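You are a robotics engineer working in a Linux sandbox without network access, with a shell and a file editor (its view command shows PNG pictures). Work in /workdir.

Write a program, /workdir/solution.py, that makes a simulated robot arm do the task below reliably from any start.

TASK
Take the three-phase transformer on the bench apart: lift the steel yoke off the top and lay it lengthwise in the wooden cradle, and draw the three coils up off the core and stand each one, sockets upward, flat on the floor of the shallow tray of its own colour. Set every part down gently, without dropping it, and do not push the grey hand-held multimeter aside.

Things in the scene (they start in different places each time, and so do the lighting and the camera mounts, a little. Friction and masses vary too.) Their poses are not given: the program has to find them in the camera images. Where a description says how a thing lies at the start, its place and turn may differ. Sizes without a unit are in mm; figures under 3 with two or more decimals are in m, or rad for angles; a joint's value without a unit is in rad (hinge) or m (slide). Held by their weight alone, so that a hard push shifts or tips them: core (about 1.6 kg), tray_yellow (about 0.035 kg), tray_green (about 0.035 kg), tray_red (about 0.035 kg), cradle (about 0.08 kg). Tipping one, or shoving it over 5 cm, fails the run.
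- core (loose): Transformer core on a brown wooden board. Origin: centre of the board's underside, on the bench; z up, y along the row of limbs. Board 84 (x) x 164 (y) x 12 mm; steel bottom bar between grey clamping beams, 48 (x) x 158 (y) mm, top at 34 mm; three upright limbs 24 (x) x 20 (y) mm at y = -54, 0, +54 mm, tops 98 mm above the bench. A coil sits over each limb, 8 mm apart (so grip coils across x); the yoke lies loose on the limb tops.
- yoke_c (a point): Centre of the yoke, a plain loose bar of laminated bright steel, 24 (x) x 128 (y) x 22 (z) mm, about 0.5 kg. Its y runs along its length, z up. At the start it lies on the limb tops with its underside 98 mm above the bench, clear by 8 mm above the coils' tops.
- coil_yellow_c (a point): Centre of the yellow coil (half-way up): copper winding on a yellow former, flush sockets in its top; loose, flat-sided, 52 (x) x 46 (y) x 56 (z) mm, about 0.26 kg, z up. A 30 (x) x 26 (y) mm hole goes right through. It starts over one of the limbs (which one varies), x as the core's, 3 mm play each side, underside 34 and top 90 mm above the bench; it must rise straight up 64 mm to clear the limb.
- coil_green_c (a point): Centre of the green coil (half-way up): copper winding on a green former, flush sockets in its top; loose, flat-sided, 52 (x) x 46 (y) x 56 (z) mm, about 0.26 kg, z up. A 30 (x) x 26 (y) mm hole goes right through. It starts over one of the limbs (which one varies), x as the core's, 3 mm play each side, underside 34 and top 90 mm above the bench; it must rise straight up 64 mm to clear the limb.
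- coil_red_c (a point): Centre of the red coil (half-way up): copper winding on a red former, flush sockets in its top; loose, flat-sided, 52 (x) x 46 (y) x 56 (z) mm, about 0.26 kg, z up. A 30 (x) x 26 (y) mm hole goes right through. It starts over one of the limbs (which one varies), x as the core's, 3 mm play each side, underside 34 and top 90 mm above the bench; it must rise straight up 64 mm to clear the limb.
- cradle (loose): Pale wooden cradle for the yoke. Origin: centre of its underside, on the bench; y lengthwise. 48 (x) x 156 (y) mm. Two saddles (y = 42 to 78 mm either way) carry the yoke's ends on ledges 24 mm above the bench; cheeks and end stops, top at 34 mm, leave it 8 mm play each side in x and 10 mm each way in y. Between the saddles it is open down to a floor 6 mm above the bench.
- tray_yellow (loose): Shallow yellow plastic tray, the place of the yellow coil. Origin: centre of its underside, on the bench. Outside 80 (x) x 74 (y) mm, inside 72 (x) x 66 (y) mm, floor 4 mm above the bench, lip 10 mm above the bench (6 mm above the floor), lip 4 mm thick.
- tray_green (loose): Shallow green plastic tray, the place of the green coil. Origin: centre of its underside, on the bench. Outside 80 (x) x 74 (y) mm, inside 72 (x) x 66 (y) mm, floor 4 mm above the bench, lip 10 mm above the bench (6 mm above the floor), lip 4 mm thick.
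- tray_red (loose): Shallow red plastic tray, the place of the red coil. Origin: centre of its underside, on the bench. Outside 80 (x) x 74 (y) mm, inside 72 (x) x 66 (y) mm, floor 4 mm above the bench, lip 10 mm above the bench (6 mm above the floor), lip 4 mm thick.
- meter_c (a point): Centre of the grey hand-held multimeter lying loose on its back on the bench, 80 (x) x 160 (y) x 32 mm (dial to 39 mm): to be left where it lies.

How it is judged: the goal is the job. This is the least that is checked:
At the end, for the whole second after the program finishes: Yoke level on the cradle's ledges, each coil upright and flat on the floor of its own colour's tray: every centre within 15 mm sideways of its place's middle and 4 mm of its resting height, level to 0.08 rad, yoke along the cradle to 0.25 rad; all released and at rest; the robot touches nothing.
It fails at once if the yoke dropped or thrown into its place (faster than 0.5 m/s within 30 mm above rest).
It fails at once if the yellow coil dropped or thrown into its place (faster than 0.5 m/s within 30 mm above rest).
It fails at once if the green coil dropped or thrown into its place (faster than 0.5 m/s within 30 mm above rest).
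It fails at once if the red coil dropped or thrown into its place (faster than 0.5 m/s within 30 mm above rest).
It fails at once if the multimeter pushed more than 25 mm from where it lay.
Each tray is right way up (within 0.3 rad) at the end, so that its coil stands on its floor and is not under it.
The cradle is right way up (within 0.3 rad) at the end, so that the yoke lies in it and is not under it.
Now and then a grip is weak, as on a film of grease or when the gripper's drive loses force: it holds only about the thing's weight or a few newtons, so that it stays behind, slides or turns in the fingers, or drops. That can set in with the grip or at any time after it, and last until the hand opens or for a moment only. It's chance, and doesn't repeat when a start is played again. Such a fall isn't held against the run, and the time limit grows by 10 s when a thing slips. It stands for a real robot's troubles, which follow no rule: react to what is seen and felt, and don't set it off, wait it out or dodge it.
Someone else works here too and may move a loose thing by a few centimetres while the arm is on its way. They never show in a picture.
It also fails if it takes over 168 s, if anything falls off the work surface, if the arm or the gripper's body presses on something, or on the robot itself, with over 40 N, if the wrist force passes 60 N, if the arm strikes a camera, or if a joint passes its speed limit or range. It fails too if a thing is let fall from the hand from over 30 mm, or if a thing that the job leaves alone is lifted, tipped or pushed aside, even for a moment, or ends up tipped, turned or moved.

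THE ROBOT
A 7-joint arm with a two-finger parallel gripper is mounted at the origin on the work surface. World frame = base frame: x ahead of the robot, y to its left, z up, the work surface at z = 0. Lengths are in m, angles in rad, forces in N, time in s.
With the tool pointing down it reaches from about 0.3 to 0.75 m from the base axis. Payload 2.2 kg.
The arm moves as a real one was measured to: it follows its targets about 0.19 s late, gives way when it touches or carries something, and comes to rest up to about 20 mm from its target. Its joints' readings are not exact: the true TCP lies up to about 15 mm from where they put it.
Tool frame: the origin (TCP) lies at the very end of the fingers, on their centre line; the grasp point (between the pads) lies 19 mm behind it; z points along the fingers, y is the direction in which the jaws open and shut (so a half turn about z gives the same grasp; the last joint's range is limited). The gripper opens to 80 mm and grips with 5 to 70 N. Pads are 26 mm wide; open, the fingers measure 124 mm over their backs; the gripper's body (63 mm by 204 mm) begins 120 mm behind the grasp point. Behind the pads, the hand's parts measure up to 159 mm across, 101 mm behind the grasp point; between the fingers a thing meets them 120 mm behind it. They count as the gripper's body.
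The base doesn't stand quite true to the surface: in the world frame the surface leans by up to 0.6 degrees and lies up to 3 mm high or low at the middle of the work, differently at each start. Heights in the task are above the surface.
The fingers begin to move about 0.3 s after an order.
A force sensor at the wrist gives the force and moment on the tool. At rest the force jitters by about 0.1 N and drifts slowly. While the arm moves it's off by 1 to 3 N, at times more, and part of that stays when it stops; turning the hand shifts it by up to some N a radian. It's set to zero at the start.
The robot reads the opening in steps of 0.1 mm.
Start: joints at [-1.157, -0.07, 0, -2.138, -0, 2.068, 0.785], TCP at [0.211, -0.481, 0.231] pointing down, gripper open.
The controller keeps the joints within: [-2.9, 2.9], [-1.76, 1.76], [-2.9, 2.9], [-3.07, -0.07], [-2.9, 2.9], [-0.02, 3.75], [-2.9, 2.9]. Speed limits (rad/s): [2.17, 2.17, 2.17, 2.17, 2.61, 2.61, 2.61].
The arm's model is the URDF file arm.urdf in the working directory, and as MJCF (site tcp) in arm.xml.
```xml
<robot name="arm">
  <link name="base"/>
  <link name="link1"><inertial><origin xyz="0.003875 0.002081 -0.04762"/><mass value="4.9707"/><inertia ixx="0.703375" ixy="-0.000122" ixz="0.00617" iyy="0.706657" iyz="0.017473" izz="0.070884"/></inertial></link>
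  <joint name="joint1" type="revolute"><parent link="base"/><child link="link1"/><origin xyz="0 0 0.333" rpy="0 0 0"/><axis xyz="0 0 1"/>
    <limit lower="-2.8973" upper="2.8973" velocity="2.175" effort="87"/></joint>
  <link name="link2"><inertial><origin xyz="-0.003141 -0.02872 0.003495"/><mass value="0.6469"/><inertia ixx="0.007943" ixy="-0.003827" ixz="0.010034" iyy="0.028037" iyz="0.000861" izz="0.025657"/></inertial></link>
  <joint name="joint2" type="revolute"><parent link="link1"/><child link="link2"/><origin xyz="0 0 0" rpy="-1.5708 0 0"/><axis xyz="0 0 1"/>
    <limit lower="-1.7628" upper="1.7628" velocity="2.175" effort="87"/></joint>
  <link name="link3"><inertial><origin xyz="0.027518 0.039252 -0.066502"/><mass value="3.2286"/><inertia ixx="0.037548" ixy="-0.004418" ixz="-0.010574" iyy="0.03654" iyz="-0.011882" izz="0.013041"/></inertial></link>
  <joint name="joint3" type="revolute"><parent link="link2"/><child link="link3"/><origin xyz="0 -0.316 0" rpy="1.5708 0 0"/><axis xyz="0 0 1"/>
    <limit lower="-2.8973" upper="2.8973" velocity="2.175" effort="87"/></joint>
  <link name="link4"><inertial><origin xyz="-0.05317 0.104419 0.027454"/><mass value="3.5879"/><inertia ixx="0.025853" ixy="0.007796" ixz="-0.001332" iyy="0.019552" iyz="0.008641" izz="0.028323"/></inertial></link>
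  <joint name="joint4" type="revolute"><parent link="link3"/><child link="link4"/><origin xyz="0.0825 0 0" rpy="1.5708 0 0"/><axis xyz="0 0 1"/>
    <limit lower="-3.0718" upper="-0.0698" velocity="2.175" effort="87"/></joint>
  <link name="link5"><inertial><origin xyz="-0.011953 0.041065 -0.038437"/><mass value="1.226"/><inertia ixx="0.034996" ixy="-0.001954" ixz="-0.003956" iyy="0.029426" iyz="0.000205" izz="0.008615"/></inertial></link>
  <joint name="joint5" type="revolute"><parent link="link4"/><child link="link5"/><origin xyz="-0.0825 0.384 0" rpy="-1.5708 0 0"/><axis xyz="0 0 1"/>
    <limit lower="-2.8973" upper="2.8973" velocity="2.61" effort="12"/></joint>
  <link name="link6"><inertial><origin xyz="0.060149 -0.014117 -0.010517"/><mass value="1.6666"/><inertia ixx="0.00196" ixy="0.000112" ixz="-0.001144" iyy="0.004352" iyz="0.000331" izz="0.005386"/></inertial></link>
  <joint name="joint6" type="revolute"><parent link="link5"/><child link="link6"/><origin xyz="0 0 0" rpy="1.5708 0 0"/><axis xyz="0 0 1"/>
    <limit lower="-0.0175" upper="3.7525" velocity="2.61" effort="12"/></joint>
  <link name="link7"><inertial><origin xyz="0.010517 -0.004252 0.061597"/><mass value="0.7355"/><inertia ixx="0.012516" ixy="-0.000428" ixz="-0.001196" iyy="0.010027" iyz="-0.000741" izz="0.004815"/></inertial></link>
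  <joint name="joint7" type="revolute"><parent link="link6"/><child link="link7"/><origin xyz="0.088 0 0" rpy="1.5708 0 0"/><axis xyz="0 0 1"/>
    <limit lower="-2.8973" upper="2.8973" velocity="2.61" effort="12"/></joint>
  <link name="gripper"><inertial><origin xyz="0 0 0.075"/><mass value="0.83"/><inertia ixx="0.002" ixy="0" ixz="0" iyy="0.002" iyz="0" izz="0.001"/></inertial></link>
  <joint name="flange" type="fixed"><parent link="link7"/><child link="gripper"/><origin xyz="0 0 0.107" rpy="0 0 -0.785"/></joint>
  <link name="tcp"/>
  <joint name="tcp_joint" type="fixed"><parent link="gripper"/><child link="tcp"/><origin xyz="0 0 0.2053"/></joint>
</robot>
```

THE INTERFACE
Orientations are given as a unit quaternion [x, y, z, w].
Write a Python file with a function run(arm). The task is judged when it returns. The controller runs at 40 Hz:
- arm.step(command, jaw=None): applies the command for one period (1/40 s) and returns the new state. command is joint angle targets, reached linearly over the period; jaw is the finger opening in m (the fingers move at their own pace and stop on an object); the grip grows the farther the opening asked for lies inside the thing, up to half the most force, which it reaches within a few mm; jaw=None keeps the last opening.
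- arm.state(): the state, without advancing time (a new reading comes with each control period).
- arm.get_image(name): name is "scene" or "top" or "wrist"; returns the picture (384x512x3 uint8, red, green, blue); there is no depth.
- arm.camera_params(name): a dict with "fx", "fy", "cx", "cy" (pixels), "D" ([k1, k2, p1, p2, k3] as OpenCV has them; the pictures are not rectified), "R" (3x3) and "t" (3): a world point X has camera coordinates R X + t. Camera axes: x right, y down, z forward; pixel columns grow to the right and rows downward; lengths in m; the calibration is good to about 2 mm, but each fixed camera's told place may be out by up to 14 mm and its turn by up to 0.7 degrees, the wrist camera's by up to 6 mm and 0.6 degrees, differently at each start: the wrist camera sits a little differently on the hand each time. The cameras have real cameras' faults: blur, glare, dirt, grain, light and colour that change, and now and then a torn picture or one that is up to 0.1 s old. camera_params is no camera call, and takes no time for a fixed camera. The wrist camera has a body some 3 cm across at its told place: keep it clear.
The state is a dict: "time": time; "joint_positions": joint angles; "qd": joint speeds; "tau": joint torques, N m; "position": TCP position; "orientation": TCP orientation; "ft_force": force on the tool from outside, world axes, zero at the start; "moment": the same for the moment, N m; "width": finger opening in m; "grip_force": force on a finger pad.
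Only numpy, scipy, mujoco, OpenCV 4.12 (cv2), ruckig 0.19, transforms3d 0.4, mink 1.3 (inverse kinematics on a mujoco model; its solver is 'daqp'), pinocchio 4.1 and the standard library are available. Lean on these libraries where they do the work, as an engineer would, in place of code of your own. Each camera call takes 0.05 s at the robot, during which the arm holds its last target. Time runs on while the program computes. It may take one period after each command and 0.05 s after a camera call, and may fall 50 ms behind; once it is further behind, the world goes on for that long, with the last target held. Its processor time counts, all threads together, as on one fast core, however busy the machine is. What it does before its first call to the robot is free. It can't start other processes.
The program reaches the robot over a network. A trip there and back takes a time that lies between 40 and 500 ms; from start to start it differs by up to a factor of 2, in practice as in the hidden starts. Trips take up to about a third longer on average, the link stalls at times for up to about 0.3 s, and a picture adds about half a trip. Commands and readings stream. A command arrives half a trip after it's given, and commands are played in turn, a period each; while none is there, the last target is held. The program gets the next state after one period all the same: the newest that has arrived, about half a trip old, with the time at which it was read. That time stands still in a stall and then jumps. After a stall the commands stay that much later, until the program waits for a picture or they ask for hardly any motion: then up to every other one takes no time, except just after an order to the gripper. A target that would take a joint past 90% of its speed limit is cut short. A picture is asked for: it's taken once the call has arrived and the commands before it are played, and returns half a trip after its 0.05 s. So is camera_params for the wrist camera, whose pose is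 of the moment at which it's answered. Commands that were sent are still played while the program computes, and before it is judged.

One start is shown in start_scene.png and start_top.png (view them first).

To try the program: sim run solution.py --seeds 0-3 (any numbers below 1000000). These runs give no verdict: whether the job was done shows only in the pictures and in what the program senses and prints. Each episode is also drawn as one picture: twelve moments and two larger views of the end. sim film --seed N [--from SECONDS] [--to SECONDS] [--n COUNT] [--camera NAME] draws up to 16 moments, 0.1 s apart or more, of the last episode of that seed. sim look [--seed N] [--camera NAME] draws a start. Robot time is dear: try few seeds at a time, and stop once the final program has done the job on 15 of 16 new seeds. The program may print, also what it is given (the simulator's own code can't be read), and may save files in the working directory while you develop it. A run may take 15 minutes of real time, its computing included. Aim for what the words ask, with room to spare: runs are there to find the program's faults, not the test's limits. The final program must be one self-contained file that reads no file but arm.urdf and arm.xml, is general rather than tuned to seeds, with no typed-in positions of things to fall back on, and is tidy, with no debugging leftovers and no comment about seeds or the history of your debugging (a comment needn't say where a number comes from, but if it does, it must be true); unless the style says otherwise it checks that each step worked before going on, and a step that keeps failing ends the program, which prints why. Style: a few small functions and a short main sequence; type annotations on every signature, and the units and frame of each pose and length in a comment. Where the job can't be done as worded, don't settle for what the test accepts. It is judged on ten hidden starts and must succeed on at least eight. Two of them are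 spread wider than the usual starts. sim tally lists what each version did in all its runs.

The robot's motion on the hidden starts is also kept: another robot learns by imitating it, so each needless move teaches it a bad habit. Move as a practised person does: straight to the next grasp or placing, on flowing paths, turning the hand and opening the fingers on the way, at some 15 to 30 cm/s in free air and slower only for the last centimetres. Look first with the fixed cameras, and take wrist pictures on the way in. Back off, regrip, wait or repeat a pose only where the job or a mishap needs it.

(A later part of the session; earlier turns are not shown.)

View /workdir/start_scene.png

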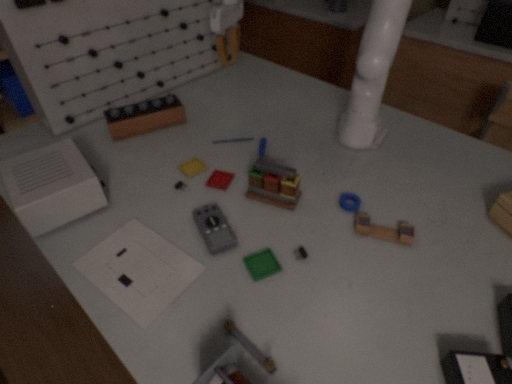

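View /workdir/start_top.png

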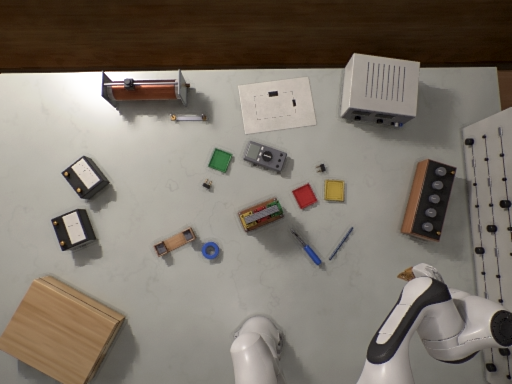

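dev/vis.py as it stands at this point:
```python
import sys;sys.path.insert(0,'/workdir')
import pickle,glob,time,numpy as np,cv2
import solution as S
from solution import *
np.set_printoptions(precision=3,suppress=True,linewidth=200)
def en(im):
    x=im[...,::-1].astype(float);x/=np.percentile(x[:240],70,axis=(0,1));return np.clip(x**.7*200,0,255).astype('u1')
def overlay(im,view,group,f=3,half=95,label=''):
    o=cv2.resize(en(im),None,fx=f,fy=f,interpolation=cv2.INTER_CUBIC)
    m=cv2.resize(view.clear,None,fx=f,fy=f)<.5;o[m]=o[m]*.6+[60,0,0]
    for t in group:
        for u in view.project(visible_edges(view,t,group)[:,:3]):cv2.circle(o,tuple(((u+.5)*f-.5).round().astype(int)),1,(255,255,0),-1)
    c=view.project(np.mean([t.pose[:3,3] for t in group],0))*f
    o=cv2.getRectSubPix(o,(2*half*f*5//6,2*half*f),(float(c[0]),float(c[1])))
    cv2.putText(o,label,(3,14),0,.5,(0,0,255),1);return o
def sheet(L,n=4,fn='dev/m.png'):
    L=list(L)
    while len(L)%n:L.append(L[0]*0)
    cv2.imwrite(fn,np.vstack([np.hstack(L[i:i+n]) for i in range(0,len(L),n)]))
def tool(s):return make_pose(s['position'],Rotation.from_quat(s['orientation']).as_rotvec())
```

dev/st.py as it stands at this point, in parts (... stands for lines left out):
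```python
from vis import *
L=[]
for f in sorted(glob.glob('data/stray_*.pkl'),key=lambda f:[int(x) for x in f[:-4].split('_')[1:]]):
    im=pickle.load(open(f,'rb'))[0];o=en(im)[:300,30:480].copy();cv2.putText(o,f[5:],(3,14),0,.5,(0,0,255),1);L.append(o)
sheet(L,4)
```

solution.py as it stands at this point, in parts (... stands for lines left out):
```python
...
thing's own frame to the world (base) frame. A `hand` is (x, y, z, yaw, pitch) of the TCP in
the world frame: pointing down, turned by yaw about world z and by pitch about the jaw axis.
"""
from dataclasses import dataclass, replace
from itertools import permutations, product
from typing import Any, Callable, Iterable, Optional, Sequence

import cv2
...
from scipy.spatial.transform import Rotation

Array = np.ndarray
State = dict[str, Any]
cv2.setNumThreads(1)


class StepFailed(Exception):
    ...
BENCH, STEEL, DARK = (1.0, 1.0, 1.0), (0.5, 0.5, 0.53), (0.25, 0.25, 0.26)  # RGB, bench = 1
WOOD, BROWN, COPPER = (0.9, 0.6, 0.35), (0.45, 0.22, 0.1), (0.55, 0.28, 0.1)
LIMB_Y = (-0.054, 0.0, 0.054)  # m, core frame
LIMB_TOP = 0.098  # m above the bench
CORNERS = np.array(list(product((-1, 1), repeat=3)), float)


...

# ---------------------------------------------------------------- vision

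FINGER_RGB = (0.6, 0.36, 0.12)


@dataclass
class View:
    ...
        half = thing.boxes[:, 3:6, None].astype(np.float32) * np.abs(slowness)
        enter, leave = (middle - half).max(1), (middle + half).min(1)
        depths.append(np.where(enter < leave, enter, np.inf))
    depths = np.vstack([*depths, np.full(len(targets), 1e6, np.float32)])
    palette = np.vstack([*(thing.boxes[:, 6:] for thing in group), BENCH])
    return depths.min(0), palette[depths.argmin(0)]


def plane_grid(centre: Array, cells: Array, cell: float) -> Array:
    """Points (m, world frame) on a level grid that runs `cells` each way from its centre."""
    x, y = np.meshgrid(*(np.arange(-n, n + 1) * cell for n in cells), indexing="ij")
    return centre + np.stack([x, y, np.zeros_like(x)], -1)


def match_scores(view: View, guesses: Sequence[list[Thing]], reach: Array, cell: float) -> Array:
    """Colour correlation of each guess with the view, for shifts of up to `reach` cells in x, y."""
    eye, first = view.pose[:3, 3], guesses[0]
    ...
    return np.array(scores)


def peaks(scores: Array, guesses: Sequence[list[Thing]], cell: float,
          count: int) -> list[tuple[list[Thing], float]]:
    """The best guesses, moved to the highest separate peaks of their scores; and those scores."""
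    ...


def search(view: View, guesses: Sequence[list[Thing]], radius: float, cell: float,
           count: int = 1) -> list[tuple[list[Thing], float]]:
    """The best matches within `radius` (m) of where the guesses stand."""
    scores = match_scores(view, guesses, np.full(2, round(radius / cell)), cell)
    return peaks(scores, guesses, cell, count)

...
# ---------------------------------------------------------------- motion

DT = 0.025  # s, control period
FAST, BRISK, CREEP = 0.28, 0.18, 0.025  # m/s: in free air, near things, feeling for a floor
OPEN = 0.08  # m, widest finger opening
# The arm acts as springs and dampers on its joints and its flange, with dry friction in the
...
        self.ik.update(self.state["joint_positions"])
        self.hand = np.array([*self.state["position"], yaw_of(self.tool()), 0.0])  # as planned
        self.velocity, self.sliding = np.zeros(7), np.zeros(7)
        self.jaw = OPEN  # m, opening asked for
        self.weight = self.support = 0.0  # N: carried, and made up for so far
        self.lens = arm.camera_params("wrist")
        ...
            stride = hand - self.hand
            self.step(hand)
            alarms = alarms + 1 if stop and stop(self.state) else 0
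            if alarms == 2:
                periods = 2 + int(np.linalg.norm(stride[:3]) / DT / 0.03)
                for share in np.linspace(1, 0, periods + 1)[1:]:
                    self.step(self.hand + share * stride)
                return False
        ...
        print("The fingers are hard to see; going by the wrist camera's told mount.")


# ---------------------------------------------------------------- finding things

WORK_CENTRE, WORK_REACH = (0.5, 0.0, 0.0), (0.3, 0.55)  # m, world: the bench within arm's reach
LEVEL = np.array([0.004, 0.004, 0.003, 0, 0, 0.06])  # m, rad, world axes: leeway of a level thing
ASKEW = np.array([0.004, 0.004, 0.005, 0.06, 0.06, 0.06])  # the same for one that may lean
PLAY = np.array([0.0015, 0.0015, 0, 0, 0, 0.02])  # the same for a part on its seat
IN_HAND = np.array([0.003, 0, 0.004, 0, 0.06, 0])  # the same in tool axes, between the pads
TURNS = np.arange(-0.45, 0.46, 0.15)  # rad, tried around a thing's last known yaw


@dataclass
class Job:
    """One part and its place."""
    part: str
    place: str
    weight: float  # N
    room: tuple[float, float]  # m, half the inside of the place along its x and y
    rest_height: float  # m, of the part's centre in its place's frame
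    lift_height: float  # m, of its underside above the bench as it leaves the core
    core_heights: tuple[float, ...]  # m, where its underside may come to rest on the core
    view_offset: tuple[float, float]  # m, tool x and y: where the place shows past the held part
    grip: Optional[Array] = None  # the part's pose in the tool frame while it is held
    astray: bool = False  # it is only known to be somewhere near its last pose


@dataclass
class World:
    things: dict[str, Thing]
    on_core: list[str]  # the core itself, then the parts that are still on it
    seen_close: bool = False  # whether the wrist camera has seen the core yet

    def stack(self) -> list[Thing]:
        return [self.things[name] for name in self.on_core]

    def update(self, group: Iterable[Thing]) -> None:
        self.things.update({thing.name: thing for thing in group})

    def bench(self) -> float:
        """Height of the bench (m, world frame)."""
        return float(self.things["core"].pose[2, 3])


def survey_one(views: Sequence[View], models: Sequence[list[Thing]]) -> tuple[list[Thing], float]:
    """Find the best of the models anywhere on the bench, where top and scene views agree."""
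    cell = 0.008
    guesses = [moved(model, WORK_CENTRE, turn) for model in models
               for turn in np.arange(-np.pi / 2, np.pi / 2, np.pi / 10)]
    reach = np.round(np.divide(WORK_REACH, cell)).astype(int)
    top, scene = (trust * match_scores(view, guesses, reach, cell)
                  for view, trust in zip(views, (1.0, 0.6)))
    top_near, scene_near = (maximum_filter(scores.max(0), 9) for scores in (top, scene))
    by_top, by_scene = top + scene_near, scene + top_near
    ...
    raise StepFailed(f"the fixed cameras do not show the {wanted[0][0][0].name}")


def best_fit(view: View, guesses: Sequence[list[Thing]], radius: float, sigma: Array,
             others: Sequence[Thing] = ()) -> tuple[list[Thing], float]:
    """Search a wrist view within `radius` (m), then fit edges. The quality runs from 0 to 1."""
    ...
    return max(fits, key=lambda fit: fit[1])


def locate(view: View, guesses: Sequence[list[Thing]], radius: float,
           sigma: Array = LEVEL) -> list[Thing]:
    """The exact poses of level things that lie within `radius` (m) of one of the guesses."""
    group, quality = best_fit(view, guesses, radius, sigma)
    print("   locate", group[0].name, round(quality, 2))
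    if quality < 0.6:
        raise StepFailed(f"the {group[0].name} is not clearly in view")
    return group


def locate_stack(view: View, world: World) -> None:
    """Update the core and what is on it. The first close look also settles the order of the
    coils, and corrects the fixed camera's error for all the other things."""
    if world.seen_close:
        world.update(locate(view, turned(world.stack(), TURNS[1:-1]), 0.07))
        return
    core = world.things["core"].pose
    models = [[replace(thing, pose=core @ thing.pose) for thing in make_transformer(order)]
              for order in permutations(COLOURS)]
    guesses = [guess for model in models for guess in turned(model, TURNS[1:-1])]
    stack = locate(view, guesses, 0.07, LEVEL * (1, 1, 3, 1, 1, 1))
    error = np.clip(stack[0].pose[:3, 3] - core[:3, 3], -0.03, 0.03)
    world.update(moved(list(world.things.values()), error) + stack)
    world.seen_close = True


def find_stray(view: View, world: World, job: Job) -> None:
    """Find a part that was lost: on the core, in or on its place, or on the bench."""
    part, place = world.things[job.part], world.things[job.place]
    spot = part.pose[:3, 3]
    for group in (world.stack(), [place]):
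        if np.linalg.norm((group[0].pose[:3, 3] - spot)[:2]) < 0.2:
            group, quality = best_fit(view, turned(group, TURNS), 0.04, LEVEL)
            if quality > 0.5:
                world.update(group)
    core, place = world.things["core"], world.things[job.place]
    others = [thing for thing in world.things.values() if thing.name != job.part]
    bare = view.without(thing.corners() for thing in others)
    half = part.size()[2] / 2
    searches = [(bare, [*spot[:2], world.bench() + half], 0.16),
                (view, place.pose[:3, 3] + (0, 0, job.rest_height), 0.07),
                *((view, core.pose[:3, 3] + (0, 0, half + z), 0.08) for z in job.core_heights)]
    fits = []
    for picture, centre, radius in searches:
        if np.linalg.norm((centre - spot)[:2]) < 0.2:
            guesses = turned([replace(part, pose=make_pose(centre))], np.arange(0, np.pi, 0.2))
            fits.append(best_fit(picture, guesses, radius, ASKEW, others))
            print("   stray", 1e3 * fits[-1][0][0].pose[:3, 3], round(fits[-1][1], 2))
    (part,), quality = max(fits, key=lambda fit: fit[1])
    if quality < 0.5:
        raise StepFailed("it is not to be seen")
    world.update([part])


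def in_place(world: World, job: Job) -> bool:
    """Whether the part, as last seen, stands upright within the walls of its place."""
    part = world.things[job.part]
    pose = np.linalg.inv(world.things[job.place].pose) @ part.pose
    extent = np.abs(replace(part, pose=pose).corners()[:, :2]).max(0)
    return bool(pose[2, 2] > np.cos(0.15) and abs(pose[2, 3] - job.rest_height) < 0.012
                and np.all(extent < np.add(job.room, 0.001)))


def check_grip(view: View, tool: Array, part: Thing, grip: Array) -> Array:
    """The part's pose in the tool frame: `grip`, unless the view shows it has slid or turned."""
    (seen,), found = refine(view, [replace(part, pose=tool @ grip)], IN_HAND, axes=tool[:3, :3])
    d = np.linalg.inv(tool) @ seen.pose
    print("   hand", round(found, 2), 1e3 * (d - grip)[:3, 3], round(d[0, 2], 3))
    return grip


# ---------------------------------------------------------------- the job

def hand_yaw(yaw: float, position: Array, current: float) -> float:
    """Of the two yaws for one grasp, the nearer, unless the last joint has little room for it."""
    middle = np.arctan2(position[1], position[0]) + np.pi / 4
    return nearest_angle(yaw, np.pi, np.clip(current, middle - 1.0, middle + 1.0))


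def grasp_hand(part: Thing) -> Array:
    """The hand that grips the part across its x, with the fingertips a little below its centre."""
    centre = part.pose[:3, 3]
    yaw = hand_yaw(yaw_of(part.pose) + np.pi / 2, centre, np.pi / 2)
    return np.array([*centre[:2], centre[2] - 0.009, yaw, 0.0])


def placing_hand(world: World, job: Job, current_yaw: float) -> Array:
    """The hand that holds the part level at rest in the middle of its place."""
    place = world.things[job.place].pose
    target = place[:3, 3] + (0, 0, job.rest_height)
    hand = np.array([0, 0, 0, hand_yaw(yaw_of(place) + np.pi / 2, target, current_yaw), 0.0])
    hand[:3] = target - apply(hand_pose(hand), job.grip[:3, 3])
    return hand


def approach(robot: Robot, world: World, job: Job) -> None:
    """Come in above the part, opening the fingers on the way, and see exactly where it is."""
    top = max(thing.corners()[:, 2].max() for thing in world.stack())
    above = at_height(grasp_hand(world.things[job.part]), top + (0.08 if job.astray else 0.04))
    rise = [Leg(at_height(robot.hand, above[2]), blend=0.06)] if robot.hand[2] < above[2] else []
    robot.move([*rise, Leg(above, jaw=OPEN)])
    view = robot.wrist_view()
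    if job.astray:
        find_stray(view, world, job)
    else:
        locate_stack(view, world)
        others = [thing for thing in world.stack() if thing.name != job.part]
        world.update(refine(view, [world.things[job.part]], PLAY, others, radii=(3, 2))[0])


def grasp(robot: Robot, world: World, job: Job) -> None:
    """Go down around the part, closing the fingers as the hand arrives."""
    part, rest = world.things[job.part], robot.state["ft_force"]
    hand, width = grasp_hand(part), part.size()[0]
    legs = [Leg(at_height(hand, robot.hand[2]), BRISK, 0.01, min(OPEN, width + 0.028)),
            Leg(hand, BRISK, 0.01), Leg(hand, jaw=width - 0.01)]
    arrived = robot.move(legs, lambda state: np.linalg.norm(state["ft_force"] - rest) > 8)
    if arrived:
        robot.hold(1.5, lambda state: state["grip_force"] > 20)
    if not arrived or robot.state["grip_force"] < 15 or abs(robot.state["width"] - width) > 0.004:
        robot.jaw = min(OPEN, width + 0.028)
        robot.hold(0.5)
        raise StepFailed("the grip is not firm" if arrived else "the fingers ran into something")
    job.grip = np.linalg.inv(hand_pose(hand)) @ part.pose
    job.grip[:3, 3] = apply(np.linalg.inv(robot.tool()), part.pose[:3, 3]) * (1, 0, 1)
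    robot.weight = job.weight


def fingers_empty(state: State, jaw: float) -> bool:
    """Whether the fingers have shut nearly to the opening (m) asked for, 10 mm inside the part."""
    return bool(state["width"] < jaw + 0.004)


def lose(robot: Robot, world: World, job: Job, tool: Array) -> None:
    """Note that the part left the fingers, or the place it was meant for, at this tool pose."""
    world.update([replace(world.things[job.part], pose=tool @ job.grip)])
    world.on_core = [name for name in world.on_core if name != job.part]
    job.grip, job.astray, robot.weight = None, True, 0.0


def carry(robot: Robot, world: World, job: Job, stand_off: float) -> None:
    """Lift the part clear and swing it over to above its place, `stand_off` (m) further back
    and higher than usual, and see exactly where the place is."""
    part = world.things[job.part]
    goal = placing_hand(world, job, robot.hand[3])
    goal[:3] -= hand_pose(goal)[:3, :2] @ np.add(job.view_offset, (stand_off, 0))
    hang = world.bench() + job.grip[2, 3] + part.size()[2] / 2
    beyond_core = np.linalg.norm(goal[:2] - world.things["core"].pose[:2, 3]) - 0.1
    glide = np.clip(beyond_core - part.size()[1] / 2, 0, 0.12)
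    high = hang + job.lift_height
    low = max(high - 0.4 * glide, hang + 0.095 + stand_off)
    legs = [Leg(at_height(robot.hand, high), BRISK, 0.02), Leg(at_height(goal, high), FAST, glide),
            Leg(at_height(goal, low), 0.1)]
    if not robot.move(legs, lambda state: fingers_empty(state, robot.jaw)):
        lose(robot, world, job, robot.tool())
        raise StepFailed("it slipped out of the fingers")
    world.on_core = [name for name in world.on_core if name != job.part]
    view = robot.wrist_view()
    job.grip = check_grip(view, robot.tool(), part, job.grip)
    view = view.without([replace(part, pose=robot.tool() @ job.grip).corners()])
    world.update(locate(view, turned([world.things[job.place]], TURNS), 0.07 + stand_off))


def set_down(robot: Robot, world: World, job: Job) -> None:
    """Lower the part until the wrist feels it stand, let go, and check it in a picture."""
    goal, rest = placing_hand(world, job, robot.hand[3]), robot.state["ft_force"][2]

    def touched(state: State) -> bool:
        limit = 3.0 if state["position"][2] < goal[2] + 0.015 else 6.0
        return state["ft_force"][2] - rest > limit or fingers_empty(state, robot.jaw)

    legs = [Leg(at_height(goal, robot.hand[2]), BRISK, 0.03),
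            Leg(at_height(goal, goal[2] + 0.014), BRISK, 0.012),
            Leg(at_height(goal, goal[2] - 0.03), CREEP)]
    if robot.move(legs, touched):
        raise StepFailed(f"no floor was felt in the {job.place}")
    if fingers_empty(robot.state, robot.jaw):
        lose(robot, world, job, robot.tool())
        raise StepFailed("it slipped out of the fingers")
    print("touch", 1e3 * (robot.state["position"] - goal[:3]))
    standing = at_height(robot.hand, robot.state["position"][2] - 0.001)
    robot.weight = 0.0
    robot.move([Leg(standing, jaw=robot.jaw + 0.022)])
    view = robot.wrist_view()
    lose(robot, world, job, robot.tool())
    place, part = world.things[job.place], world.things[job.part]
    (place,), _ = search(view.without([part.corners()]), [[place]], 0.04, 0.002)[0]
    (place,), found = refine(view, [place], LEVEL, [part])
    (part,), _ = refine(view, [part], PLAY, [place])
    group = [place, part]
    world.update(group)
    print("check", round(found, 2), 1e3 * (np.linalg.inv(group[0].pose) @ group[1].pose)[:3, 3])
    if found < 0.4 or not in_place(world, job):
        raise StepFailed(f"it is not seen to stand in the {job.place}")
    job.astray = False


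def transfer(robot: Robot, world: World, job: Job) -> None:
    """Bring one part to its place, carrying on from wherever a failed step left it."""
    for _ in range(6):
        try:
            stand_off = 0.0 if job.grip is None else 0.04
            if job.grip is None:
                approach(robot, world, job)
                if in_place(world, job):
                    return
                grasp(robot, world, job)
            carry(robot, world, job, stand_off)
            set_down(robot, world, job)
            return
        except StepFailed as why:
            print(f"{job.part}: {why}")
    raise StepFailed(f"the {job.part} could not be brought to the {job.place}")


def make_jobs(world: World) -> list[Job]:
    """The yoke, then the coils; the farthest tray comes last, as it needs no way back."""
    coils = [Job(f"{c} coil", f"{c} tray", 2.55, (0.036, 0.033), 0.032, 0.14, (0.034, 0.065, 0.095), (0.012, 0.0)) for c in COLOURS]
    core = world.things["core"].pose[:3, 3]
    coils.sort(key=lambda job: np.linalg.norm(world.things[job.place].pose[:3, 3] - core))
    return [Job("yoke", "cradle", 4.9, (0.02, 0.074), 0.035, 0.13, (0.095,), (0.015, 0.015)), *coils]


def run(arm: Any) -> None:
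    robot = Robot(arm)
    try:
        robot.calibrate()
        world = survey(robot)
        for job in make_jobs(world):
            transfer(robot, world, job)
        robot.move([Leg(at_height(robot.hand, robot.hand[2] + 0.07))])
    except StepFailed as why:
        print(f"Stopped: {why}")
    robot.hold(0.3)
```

```bash
cd /workdir; cp solution.py dev/v2.py; python - <<'E'
s=open('solution.py').read()
def sub(a,b,new):
    global s
    i=s.index(a);j=s.index(b,i) if b else len(s);s=s[:i]+new+s[j:]
def rep(a,b):
    global s
    assert a in s,a
    s=s.replace(a,b)
sub("def match_scores(","def peaks(",'''def colour_match(seen: Array, clear: Array, drawn: Array, window: Array) -> Array:
    """Normalised correlation of a drawing's colours with the seen ones, for every shift."""
    power = (drawn ** 2).sum(-1)
    energy = (seen ** 2).sum(-1) * clear + 0.02 ** 2 * clear
    shown = np.maximum(cv2.matchTemplate(clear, power, cv2.TM_CCORR), 0.3 * power.sum())
    found = np.maximum(cv2.matchTemplate(energy, window, cv2.TM_CCORR), 1e-3)
    return cv2.matchTemplate(seen * clear[..., None], drawn, cv2.TM_CCORR) / np.sqrt(shown * found)


def outline_match(seen: Array, clear: Array, drawn: Array, window: Array) -> Array:
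    """How well edge directions agree for every shift, whatever the colours on their sides."""
    def directions(features: Array, faint: float) -> Array:
        x, y = (cv2.Sobel(features, -1, *order) for order in ((1, 0), (0, 1)))
        doubled = np.stack([(x * x - y * y).sum(-1), (2 * x * y).sum(-1)], -1)
        return doubled / ((x * x + y * y).sum(-1, keepdims=True) + faint ** 2)

    wanted = directions(drawn, 0.05) * window[..., None]
    shown = directions(seen, 0.05) * clear[..., None]
    return cv2.matchTemplate(shown, wanted, cv2.TM_CCORR) / (wanted ** 2).sum()


def match_scores(view: View, guesses: Sequence[list[Thing]], reach: Array, cell: float,
                 match: Match = colour_match) -> Array:
    """Score each guess for shifts of up to `reach` cells of `cell` (m) along world x and y."""
    eye, first = view.pose[:3, 3], guesses[0]
    height = np.mean([apply(t.pose, t.boxes[:, :3] + t.boxes[:, 3:6] * (0, 0, 1))[:, 2].mean()
                      for t in first])
    centre = np.append(first[0].pose[:2, 3], height)
    rays = np.vstack([thing.corners() for guess in guesses for thing in guess]) - eye
    footprint = eye + rays * (height - eye[2]) / rays[:, 2:]
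    halo = round(0.012 / cell)
    cells = np.ceil(np.abs(footprint - centre)[:, :2].max(0) / cell).astype(int) + halo
    pixels = view.project(plane_grid(centre, cells + reach, cell))
    seen, clear = sample(view.features, pixels), sample(view.clear, pixels)
    grid = plane_grid(centre, cells, cell)
    scores = []
    for guess in guesses:
        depth, rgb = raycast(guess, eye, grid.reshape(-1, 3))
        window = maximum_filter((depth < MISS).reshape(grid.shape[:2]), 2 * halo + 1)
        scores.append(match(seen, clear, colour_features(rgb).reshape(grid.shape),
                            window.astype(np.float32)))
    return np.array(scores)


''')
rep("np.full(len(targets), 1e6, np.float32)","np.full(len(targets), MISS, np.float32)")
rep("FINGER_RGB = (0.6, 0.36, 0.12)\n","FINGER_RGB = (0.6, 0.36, 0.12)\nMISS = 1e6  # the depth of a ray that hits nothing\n")
rep("State = dict[str, Any]\n","State = dict[str, Any]\nMatch = Callable[[Array, Array, Array, Array], Array]\n")
rep("           count: int = 1) ->","           count: int = 1, match: Match = colour_match) ->")
rep("np.full(2, round(radius / cell)), cell)","np.full(2, round(radius / cell)), cell, match)")
rep('''def plane_grid(''','''def height_under(things: Sequence[Thing], points: Array, bench: float) -> float:
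    """The highest top (m, world frame) of the things, or the bench, at the points' x and y."""
    eye = np.array([*points[:, :2].mean(0), bench + 20])
    depth, _ = raycast(things, eye, points * (1, 1, 0) + (0, 0, bench))
    return bench + 20 * (1 - min(float(depth.min()), 1.0))


def plane_grid(''')
sub("# ---------------------------------------------------------------- finding things","def survey_one(",'''# ---------------------------------------------------------------- finding things

WORK_CENTRE, WORK_REACH = (0.5, 0.0, 0.0), (0.3, 0.55)  # m, world: the bench within arm's reach
TURNS = np.arange(-0.45, 0.46, 0.15)  # rad, tried around a thing's last known yaw
ALL_TURNS = np.arange(-np.pi / 2, np.pi / 2, np.pi / 20)  # rad; a half turn changes nothing
# How far a fit may move a thing: shifts (m) along and turns (rad) about three axes.
LEVEL = np.array([0.004, 0.004, 0.003, 0, 0, 0.06])  # world axes, standing level
SEATED = np.array([0.0015, 0.0015, 0, 0, 0, 0.02])  # world axes, in its place on the core
FALLEN = np.array([0.004, 0.004, 0.008, 0.02, 0.02, 0.06])  # world axes, lying anyhow
IN_HAND = np.array([0.003, 0, 0.004, 0, 0.06, 0])  # tool axes, between the pads


@dataclass
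class Job:
    """One part and its place."""
    part: str
    place: str
    weight: float  # N
    room: tuple[float, float]  # m, half the inside of the place along its own x and y
    rest_height: float  # m, of the part's centre in its place's frame
    lift_height: float  # m, of the part's underside above the bench as it leaves the core
    view_offset: tuple[float, float]  # m, tool x and y: where the place shows past the held part
    grip: Optional[Array] = None  # the part's pose in the tool frame while it is held
    lost_at: Optional[Array] = None  # m, world frame: where to look for it after a slip


@dataclass
class World:
    things: dict[str, Thing]
    on_core: list[str]  # the core itself, then the parts that are still in their seats on it
    seen_close: bool = False  # whether the wrist camera has seen the core yet

    def stack(self) -> list[Thing]:
        return [self.things[name] for name in self.on_core]

    def besides(self, name: str) -> list[Thing]:
        return [thing for thing in self.things.values() if thing.name != name]

    def update(self, group: Iterable[Thing]) -> None:
        self.things.update({thing.name: thing for thing in group})

    def unseat(self, name: str) -> None:
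        self.on_core = [other for other in self.on_core if other != name]

    def bench(self) -> float:
        """Height of the bench (m, world frame)."""
        return float(self.things["core"].pose[2, 3])


''')
rep("""    guesses = [moved(model, WORK_CENTRE, turn) for model in models
               for turn in np.arange(-np.pi / 2, np.pi / 2, np.pi / 10)]""","""    guesses = [moved(model, WORK_CENTRE, turn) for model in models for turn in ALL_TURNS[::2]]""")
sub("def best_fit(",None,'''def locate(view: View, guesses: Sequence[list[Thing]], radius: float,
           sigma: Array = LEVEL) -> list[Thing]:
    """The exact poses of the guess that a wrist view shows within `radius` (m) of its place."""
    best, quality = guesses[0], 0.0
    for group, _ in search(view, guesses, radius, 0.004, 3):
        group, score = search(view, turned(group, (-0.07, 0, 0.07)), 0.006, 0.002)[0]
        for _ in range(2):
            group, found = refine(view, group, sigma)
        if score * found > quality:
            best, quality = group, score * found
        if quality > 0.5:
            break
    if quality < 0.36:
        raise StepFailed(f"the {best[0].name} is not clearly in view")
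    return best


def locate_stack(view: View, world: World) -> None:
    """Update the core and what is on it. The first close look also settles the order of the
    coils, and corrects the fixed camera's error for all the other things."""
    if world.seen_close:
        world.update(locate(view, turned(world.stack(), TURNS[1:-1]), 0.07))
        return
    core = world.things["core"].pose
    models = [[replace(thing, pose=core @ thing.pose) for thing in make_transformer(order)]
              for order in permutations(COLOURS)]
    guesses = [guess for model in models for guess in turned(model, TURNS[1:-1])]
    stack = locate(view, guesses, 0.07, LEVEL * (1, 1, 3, 1, 1, 1))
    error = np.clip(stack[0].pose[:3, 3] - core[:3, 3], -0.03, 0.03)
    world.update(moved(list(world.things.values()), error) + stack)
    world.seen_close = True


def locate_seated(view: View, world: World, job: Job) -> bool:
    """Update the part within its play on the core; whether it is seen there."""
    locate_stack(view, world)
    others = [thing for thing in world.stack() if thing.name != job.part]
    part, found = refine(view, [world.things[job.part]], SEATED, others, radii=(3, 2))
    world.update(part)
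    return found > (0.3 if job.lost_at is None else 0.65)


def stray_fits(view: View, guess: Thing, others: Sequence[Thing],
               bench: float) -> Iterator[tuple[Thing, float]]:
    """Fits of a fallen part that are held up by something, each with its share of edges found."""
    for (part,), _ in search(view, turned([guess], ALL_TURNS), 0.15, 0.003, 5, outline_match):
        under = apply(part.pose, plane_grid(np.zeros(3), np.array([4, 4]), 0.125) * part.size())
        floor = height_under(others, under.reshape(-1, 3), bench)
        if part.corners()[:, 2].min() < floor + 0.015:
            for _ in range(2):
                (part,), found = refine(view, [part], FALLEN, others)
            shown = len(visible_edges(view, part, [part, *others]))
            whole = visible_edges(replace(view, clear=np.ones_like(view.clear)), part, [part])
            yield part, found * np.sqrt(min(shown / max(len(whole), 1), 1))


def locate_stray(view: View, world: World, job: Job) -> None:
    """Find a part that fell: on the bench, on or in a tray or the cradle, or on the core."""
    part, place = world.things[job.part], world.things[job.place]
    with suppress(StepFailed):  # the fall may have shoved its place
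        world.update(locate(view, turned([place], TURNS), 0.1))
    height = world.bench() + part.size()[2] / 2
    stances = [((0, 0, 0), rise) for rise in (0.003, 0.03, 0.065, 0.095)]
    if job.part != "yoke":
        stances += [((np.pi / 2, 0, 0), -0.003), ((0, np.pi / 2, 0), 0.0)]
    guesses = [replace(part, pose=make_pose((*job.lost_at[:2], height + rise), tilt))
               for tilt, rise in stances]
    fits = [fit for guess in guesses
            for fit in stray_fits(view, guess, world.besides(job.part), world.bench())]
    part, found = max(fits, key=lambda fit: fit[1], default=(part, 0.0))
    if found < 0.5:
        raise StepFailed("it is not to be seen where it fell")
    job.lost_at = part.pose[:3, 3]
    if part.pose[2, 2] < 0.7:
        raise StepFailed("it lies on its side, and this program cannot stand it up")
    world.update([part])


def locate_held(view: View, tool: Array, world: World, job: Job) -> None:
    """Correct the part's pose in the tool frame if the view shows that it has slid or turned."""
    def fit(slide: float, pitch: float) -> tuple[Array, float]:
        start = rigid_motion(make_pose(job.grip[:3, 3]), np.array([0, 0, slide, 0, pitch, 0]))
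        part = replace(world.things[job.part], pose=tool @ start @ job.grip)
        (part,), found = refine(view, [part], IN_HAND, [world.things[job.place]], tool[:3, :3])
        return np.linalg.inv(tool) @ part.pose, found

    grip, found = fit(0.0, 0.0)
    if found < 0.6:
        other, score = max((fit(*start) for start in product((0, 0.012, 0.024), (-0.3, 0, 0.3))),
                           key=lambda result: result[1])
        if score > found + 0.15:
            grip, found = other, score
    change = np.abs(grip - job.grip)
    if found > 0.5 and (change[0, 3] > 0.004 or change[2, 3] > 0.007 or change[0, 2] > 0.1):
        job.grip = grip


def inside(part: Thing, place: Thing, job: Job) -> bool:
    """Whether the part, seen from above, lies within the walls of its place."""
    corners = apply(np.linalg.inv(place.pose), part.corners())
    return bool(np.all(np.abs(corners[:, :2]) < np.add(job.room, 0.001)))


# ---------------------------------------------------------------- the job

GRIP_DEPTH = 0.009  # m, how far the fingertips go below a part's centre
SQUEEZE = 0.01  # m, how far inside a part the fingers are asked to close


def hand_yaw(yaw: float, position: Array, current: float) -> float:
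    """Of the two yaws for one grasp, the nearer, unless the last joint has little room for it."""
    middle = np.arctan2(position[1], position[0]) + np.pi / 4
    return nearest_angle(yaw, np.pi, np.clip(current, middle - 1.0, middle + 1.0))


def grasp_hand(world: World, job: Job) -> Array:
    """The hand that grips the part across its x; or its y, if a fallen coil is freer there."""
    part = world.things[job.part]
    centre = part.pose[:3, 3]
    hands = [np.array([*centre[:2], centre[2] - GRIP_DEPTH,
                       hand_yaw(yaw_of(part.pose) + turn, centre, np.pi / 2), 0.0])
             for turn in (np.pi / 2, 0.0)]
    if job.part in world.on_core or job.part == "yoke":
        return hands[0]
    fingers = np.array(list(product((-0.013, 0, 0.013), (-0.06, -0.04, 0.04, 0.06), (0,))))
    return min(hands, key=lambda hand: max(hand[2], height_under(
        world.besides(job.part), apply(hand_pose(hand), fingers), world.bench())))


def placing_hand(world: World, job: Job, current_yaw: float) -> Array:
    """The hand that holds the part level at rest in the middle of its place."""
    place = world.things[job.place].pose
    target = place[:3, 3] + (0, 0, job.rest_height)
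    hand = np.array([0, 0, 0, 0, -np.arctan2(job.grip[0, 2], -job.grip[2, 2])])
    hand[3] = hand_yaw(yaw_of(place) - yaw_of(hand_pose(hand) @ job.grip), target, current_yaw)
    hand[:3] = target - apply(hand_pose(hand), job.grip[:3, 3])
    return hand


def look_from(robot: Robot, above: Array) -> View:
    """Rise and swing over to the hand `above`, opening the fingers on the way; take a picture."""
    rise = [Leg(at_height(robot.hand, above[2]), blend=0.06)] if robot.hand[2] < above[2] else []
    robot.move([*rise, Leg(above, jaw=OPEN)])
    return robot.wrist_view()


def approach(robot: Robot, world: World, job: Job, stand_off: float) -> None:
    """Come in above the part, `stand_off` (m) higher than usual, and see exactly where it is."""
    height = max(thing.corners()[:, 2].max() for thing in world.stack()) + 0.04 + stand_off
    if job.part in world.on_core:
        if locate_seated(look_from(robot, at_height(grasp_hand(world, job), height)), world, job):
            job.lost_at = None
            return
        world.unseat(job.part)
        if job.lost_at is None:
            job.lost_at = world.things[job.part].pose[:3, 3]
    over = np.array([*job.lost_at[:2], height + 0.04, robot.hand[3], 0.0])
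    locate_stray(look_from(robot, over), world, job)
    locate_stray(look_from(robot, at_height(grasp_hand(world, job), height)), world, job)


def grasp(robot: Robot, world: World, job: Job) -> None:
    """Go down around the part, closing the fingers as the hand arrives."""
    part, hand, rest = world.things[job.part], grasp_hand(world, job), robot.state["ft_force"]
    narrow, wide = min(part.size()[:2]), part.size()[0]
    seated = job.part in world.on_core
    opening = min(OPEN, wide + 0.028)
    legs = [Leg(at_height(hand, robot.hand[2]), BRISK, 0.01, opening),
            Leg(hand, BRISK if seated else WARY, 0.01 if seated else 0.0),
            Leg(hand, jaw=narrow - SQUEEZE)]
    arrived = robot.move(legs, lambda state: np.linalg.norm(state["ft_force"] - rest) > 8)
    if arrived:
        robot.hold(1.5, lambda state: state["grip_force"] > 20)
    firm = robot.state["grip_force"] > 15 and narrow - 0.006 < robot.state["width"] < wide + 0.004
    if not (arrived and firm):
        robot.jaw = opening
        robot.hold(0.5)
        job.lost_at = part.pose[:3, 3]
        raise StepFailed("the grip is not firm" if arrived else "the fingers ran into something")
    job.grip = np.linalg.inv(hand_pose(hand)) @ make_pose((0, 0, 0), (0, 0, yaw_of(part.pose)))
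    job.grip[:3, 3] = apply(np.linalg.inv(robot.tool()), part.pose[:3, 3]) * (1, 0, 1)
    robot.weight = job.weight


def move_holding(robot: Robot, world: World, job: Job, legs: Sequence[Leg],
                 stop: Callable[[State], bool] = lambda state: False) -> bool:
    """Like `Robot.move`, but gives up if the fingers close on nothing."""
    def empty(state: State) -> bool:
        return bool(state["width"] < robot.jaw + 0.004)

    finished = robot.move(legs, lambda state: empty(state) or stop(state))
    if not empty(robot.state):
        return finished
    job.lost_at = robot.stopped_at if not finished else robot.state["position"]
    job.grip, robot.weight = None, 0.0
    if np.linalg.norm((job.lost_at - world.things[job.part].pose[:3, 3])[:2]) > 0.04:
        world.unseat(job.part)
    raise StepFailed("it slipped out of the fingers")


def carry(robot: Robot, world: World, job: Job, stand_off: float) -> None:
    """Lift the part clear and swing it over to above its place, `stand_off` (m) further back
    and higher than usual, and see exactly where the place is."""
    part = world.things[job.part]
    goal = placing_hand(world, job, robot.hand[3])
    goal[:3] -= hand_pose(goal)[:3, :2] @ np.add(job.view_offset, (stand_off, 0))
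    on_bench = world.bench() + job.grip[2, 3] + part.size()[2] / 2  # TCP height, were it standing
    beyond_core = np.linalg.norm(goal[:2] - world.things["core"].pose[:2, 3]) - 0.1
    glide = np.clip(beyond_core - part.size()[1] / 2, 0, 0.12)
    high = on_bench + job.lift_height
    low = max(high - 0.4 * glide, on_bench + 0.095 + stand_off)
    move_holding(robot, world, job, [Leg(at_height(robot.hand, high), BRISK, 0.02),
                                     Leg(at_height(goal, high), FAST, glide),
                                     Leg(at_height(goal, low), 0.1)])
    world.unseat(job.part)
    view = robot.wrist_view()
    locate_held(view, robot.tool(), world, job)
    view = view.without([replace(part, pose=robot.tool() @ job.grip).corners()])
    guesses = turned([world.things[job.place]], ALL_TURNS if stand_off else TURNS)
    world.update(locate(view, guesses, 0.07 + stand_off))


def lower(robot: Robot, world: World, job: Job) -> float:
    """Lower the part until the wrist feels it stand; how much higher (m) than expected that is."""
    goal, rest = placing_hand(world, job, robot.hand[3]), robot.state["ft_force"][2]

    def touched(state: State) -> bool:
        limit = 3.0 if state["position"][2] < goal[2] + 0.015 else 6.0
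        return bool(state["ft_force"][2] - rest > limit)

    legs = [Leg(at_height(goal, robot.hand[2]), BRISK, 0.03),
            Leg(at_height(goal, goal[2] + 0.014), BRISK, 0.012),
            Leg(at_height(goal, goal[2] - 0.025), CREEP)]
    if move_holding(robot, world, job, legs, touched):
        raise StepFailed(f"no floor was felt in the {job.place}")
    return float(robot.state["position"][2] - goal[2])


def release(robot: Robot, world: World, job: Job, height_error: float) -> None:
    """Let go, if the picture and the height of the touch (m) say that the part is in its place."""
    view = robot.wrist_view()
    part = replace(world.things[job.part], pose=robot.tool() @ job.grip)
    (place,), found = refine(view, [world.things[job.place]], LEVEL, [part])
    print("   release", round(height_error * 1e3, 1), round(found, 2), 1e3 * (np.linalg.inv(place.pose) @ part.pose)[:3, 3])
    if not inside(part, place, job) or found < (0.3 if abs(height_error) < 0.004 else 0.65):
        raise StepFailed(f"it came down beside the middle of the {job.place}")
    world.update([part, place])
    job.grip, robot.weight = None, 0.0
    unloaded = at_height(robot.hand, robot.state["position"][2] - 0.001)
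    robot.move([Leg(unloaded, jaw=robot.state["width"] + 0.013)])


def transfer(robot: Robot, world: World, job: Job) -> None:
    """Bring one part to its place, carrying on from wherever a failed step left it."""
    for attempt in range(6):
        stand_off = min(0.04 * attempt, 0.08)
        try:
            if job.grip is None:
                approach(robot, world, job, 0.0 if job.lost_at is not None else stand_off)
                if inside(world.things[job.part], world.things[job.place], job):
                    return
                grasp(robot, world, job)
                stand_off = 0.0
            carry(robot, world, job, stand_off)
            release(robot, world, job, lower(robot, world, job))
            return
        except StepFailed as why:
            print(f"{job.part}: {why}")
    raise StepFailed(f"the {job.part} could not be brought to the {job.place}")


def make_jobs(world: World) -> list[Job]:
    """The yoke, then the coils; the farthest tray comes last, as it needs no way back."""
    yoke = Job("yoke", "cradle", weight=4.9, room=(0.02, 0.074), rest_height=0.035,
               lift_height=0.13, view_offset=(0.015, 0.015))
    coils = [Job(f"{colour} coil", f"{colour} tray", weight=2.55, room=(0.036, 0.033),
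                 rest_height=0.032, lift_height=0.14, view_offset=(0.012, 0.0))
             for colour in COLOURS]
    core = world.things["core"].pose[:3, 3]
    coils.sort(key=lambda job: np.linalg.norm(world.things[job.place].pose[:3, 3] - core))
    return [yoke, *coils]


def run(arm: Any) -> None:
    robot = Robot(arm)
    try:
        robot.calibrate()
        world = survey(robot)
        for job in make_jobs(world):
            transfer(robot, world, job)
        robot.move([Leg(at_height(robot.hand, robot.hand[2] + 0.07))])
    except StepFailed as why:
        print(f"Stopped: {why}")
    robot.hold(0.3)
''')
rep("FAST, BRISK, CREEP = 0.28, 0.18, 0.025  # m/s: in free air, near things, feeling for a floor","FAST, BRISK = 0.28, 0.18  # m/s: in free air, and between things\nWARY, CREEP = 0.06, 0.025  # m/s: towards a fallen part, and feeling for a floor")
rep("from dataclasses","from contextlib import suppress\nfrom dataclasses");rep("Iterable, Optional","Iterable, Iterator, Optional")
rep("            if alarms == 2:\n","            if alarms == 2:\n                self.stopped_at = self.state[\"position\"]\n")
rep("        self.jaw = OPEN  #","        self.stopped_at = self.state[\"position\"]  # m, world frame: where `move` last had to brake\n        self.jaw = OPEN  #")
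rep("LIMB_TOP = 0.098  # m above the bench\n","")
open('solution.py','w').write(s)
E
cat > dev/t4.py <<'E'
from vis import *
L=[]
for f in sorted(glob.glob('data/stray_*.pkl'),key=lambda f:[int(x) for x in f[:-4].split('_')[1:]]):
    if len(sys.argv)>1 and not any(a in f for a in sys.argv[1:]):continue
    im,pose,clear,lens,world,job=pickle.load(open(f,'rb'))
    v=make_view(im,lens,pose);v.clear=clear
    if getattr(job,'lost_at',None) is None:
        r=pose[:3,:3]@np.array([-.08,0,1]);job.lost_at=pose[:3,3]-r*pose[2,3]/r[2]
    fits=[];o=S.stray_fits
    def sf(*a):
        for x in o(*a):fits.append(x);yield x
    S.stray_fits=sf;t=time.time();msg=''
    try:locate_stray(v,world,job)
    except StepFailed as e:msg=str(e)
    S.stray_fits=o;fits.sort(key=lambda x:-x[1])
    print(f,round(time.time()-t,1),msg,[((p.pose[:3,3]*1e3).round().tolist(),round(float(p.pose[2,2]),1),round(float(q),2)) for p,q in fits[:4]])
    if fits:L.append(overlay(im,v,[fits[0][0]],f=2,half=90,label=f[11:]+f' {fits[0][1]:.2f}'))
sheet(L,6)
E
export OMP_NUM_THREADS=1 OPENBLAS_NUM_THREADS=1; python dev/t4.py
```

View /workdir/dev/m.png

```text
data/stray_15401_6.pkl 0.7  [([342.0, 397.0, 49.0], 1.0, 0.69), ([331.0, 421.0, 50.0], 1.0, 0.61), ([341.0, 393.0, 25.0], 1.0, 0.57), ([335.0, 407.0, 25.0], 1.0, 0.43)]
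data/stray_15401_7.pkl 0.8  [([342.0, 396.0, 51.0], 1.0, 0.84), ([345.0, 386.0, 30.0], 1.0, 0.72), ([352.0, 373.0, 49.0], 1.0, 0.63), ([356.0, 365.0, 49.0], 1.0, 0.58)]
data/stray_15401_8.pkl 0.7 it is not to be seen where it fell [([382.0, 385.0, 22.0], 1.0, 0.4), ([371.0, 413.0, 23.0], 1.0, 0.37), ([363.0, 397.0, 49.0], 1.0, 0.33), ([378.0, 410.0, 48.0], 1.0, 0.29)]
data/stray_15401_9.pkl 0.6  [([328.0, 367.0, 25.0], 1.0, 0.61), ([321.0, 376.0, 26.0], 1.0, 0.56), ([336.0, 428.0, 22.0], 1.0, 0.32), ([378.0, 440.0, 51.0], 1.0, 0.32)]
data/stray_15401_10.pkl 0.6  [([327.0, 370.0, 25.0], 1.0, 0.57), ([369.0, 447.0, 51.0], 1.0, 0.33), ([355.0, 445.0, 22.0], 1.0, 0.28), ([358.0, 439.0, 48.0], 1.0, 0.19)]
data/stray_15402_6.pkl 0.7  [([650.0, -292.0, 48.0], 1.0, 0.67), ([649.0, -293.0, 24.0], 1.0, 0.63), ([656.0, -269.0, 25.0], 1.0, 0.63), ([657.0, -271.0, 48.0], 1.0, 0.63)]
data/stray_15402_7.pkl 0.7  [([665.0, -295.0, 49.0], 1.0, 0.93), ([669.0, -283.0, 48.0], 1.0, 0.86), ([662.0, -303.0, 43.0], 1.0, 0.82), ([661.0, -307.0, 28.0], 1.0, 0.73)]
data/stray_15402_8.pkl 0.7  [([658.0, -307.0, 14.0], 1.0, 0.52), ([635.0, -292.0, 46.0], 1.0, 0.52), ([634.0, -273.0, 18.0], 1.0, 0.47), ([639.0, -273.0, 43.0], 1.0, 0.44)]
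data/stray_15402_9.pkl 0.9 it is not to be seen where it fell [([540.0, -233.0, 46.0], 1.0, 0.44), ([487.0, -105.0, 78.0], 1.0, 0.36), ([545.0, -267.0, 15.0], 1.0, 0.28), ([552.0, -137.0, 111.0], 1.0, 0.28)]
data/stray_15402_10.pkl 0.8  [([528.0, -266.0, 17.0], 1.0, 0.53), ([535.0, -235.0, 21.0], 1.0, 0.36), ([490.0, -104.0, 76.0], 1.0, 0.36), ([557.0, -139.0, 111.0], 1.0, 0.33)]
data/stray_15404_5.pkl 0.5  [([432.0, -253.0, 16.0], 1.0, 0.89), ([645.0, -267.0, 42.0], 1.0, 0.47), ([436.0, -282.0, 17.0], 1.0, 0.45), ([631.0, -253.0, 16.0], 1.0, 0.25)]
data/stray_15404_10.pkl 1.1 it lies on its side, and this program cannot stand it up [([455.0, -209.0, 16.0], -0.0, 0.99), ([455.0, -208.0, 15.0], -0.0, 0.98), ([458.0, -206.0, 19.0], -0.0, 0.84), ([453.0, -210.0, 16.0], -0.0, 0.79)]
data/stray_15405_5.pkl 0.7  [([594.0, -257.0, 19.0], 1.0, 0.68), ([594.0, -240.0, 21.0], 1.0, 0.65), ([575.0, -274.0, 18.0], 1.0, 0.4), ([498.0, -368.0, 21.0], 1.0, 0.34)]
data/stray_15405_9.pkl 0.7  [([462.0, -402.0, 38.0], 1.0, 0.83), ([462.0, -402.0, 16.0], 1.0, 0.77), ([483.0, -415.0, 35.0], 1.0, 0.68), ([478.0, -414.0, 16.0], 1.0, 0.59)]
data/stray_15405_10.pkl 0.7  [([462.0, -402.0, 38.0], 1.0, 0.83), ([461.0, -402.0, 16.0], 1.0, 0.77), ([484.0, -415.0, 35.0], 1.0, 0.65), ([479.0, -415.0, 16.0], 1.0, 0.61)]
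data/stray_15405_11.pkl 0.6  [([462.0, -402.0, 38.0], 1.0, 0.84), ([462.0, -402.0, 16.0], 1.0, 0.75), ([483.0, -415.0, 36.0], 1.0, 0.66), ([480.0, -415.0, 16.0], 1.0, 0.62)]
```

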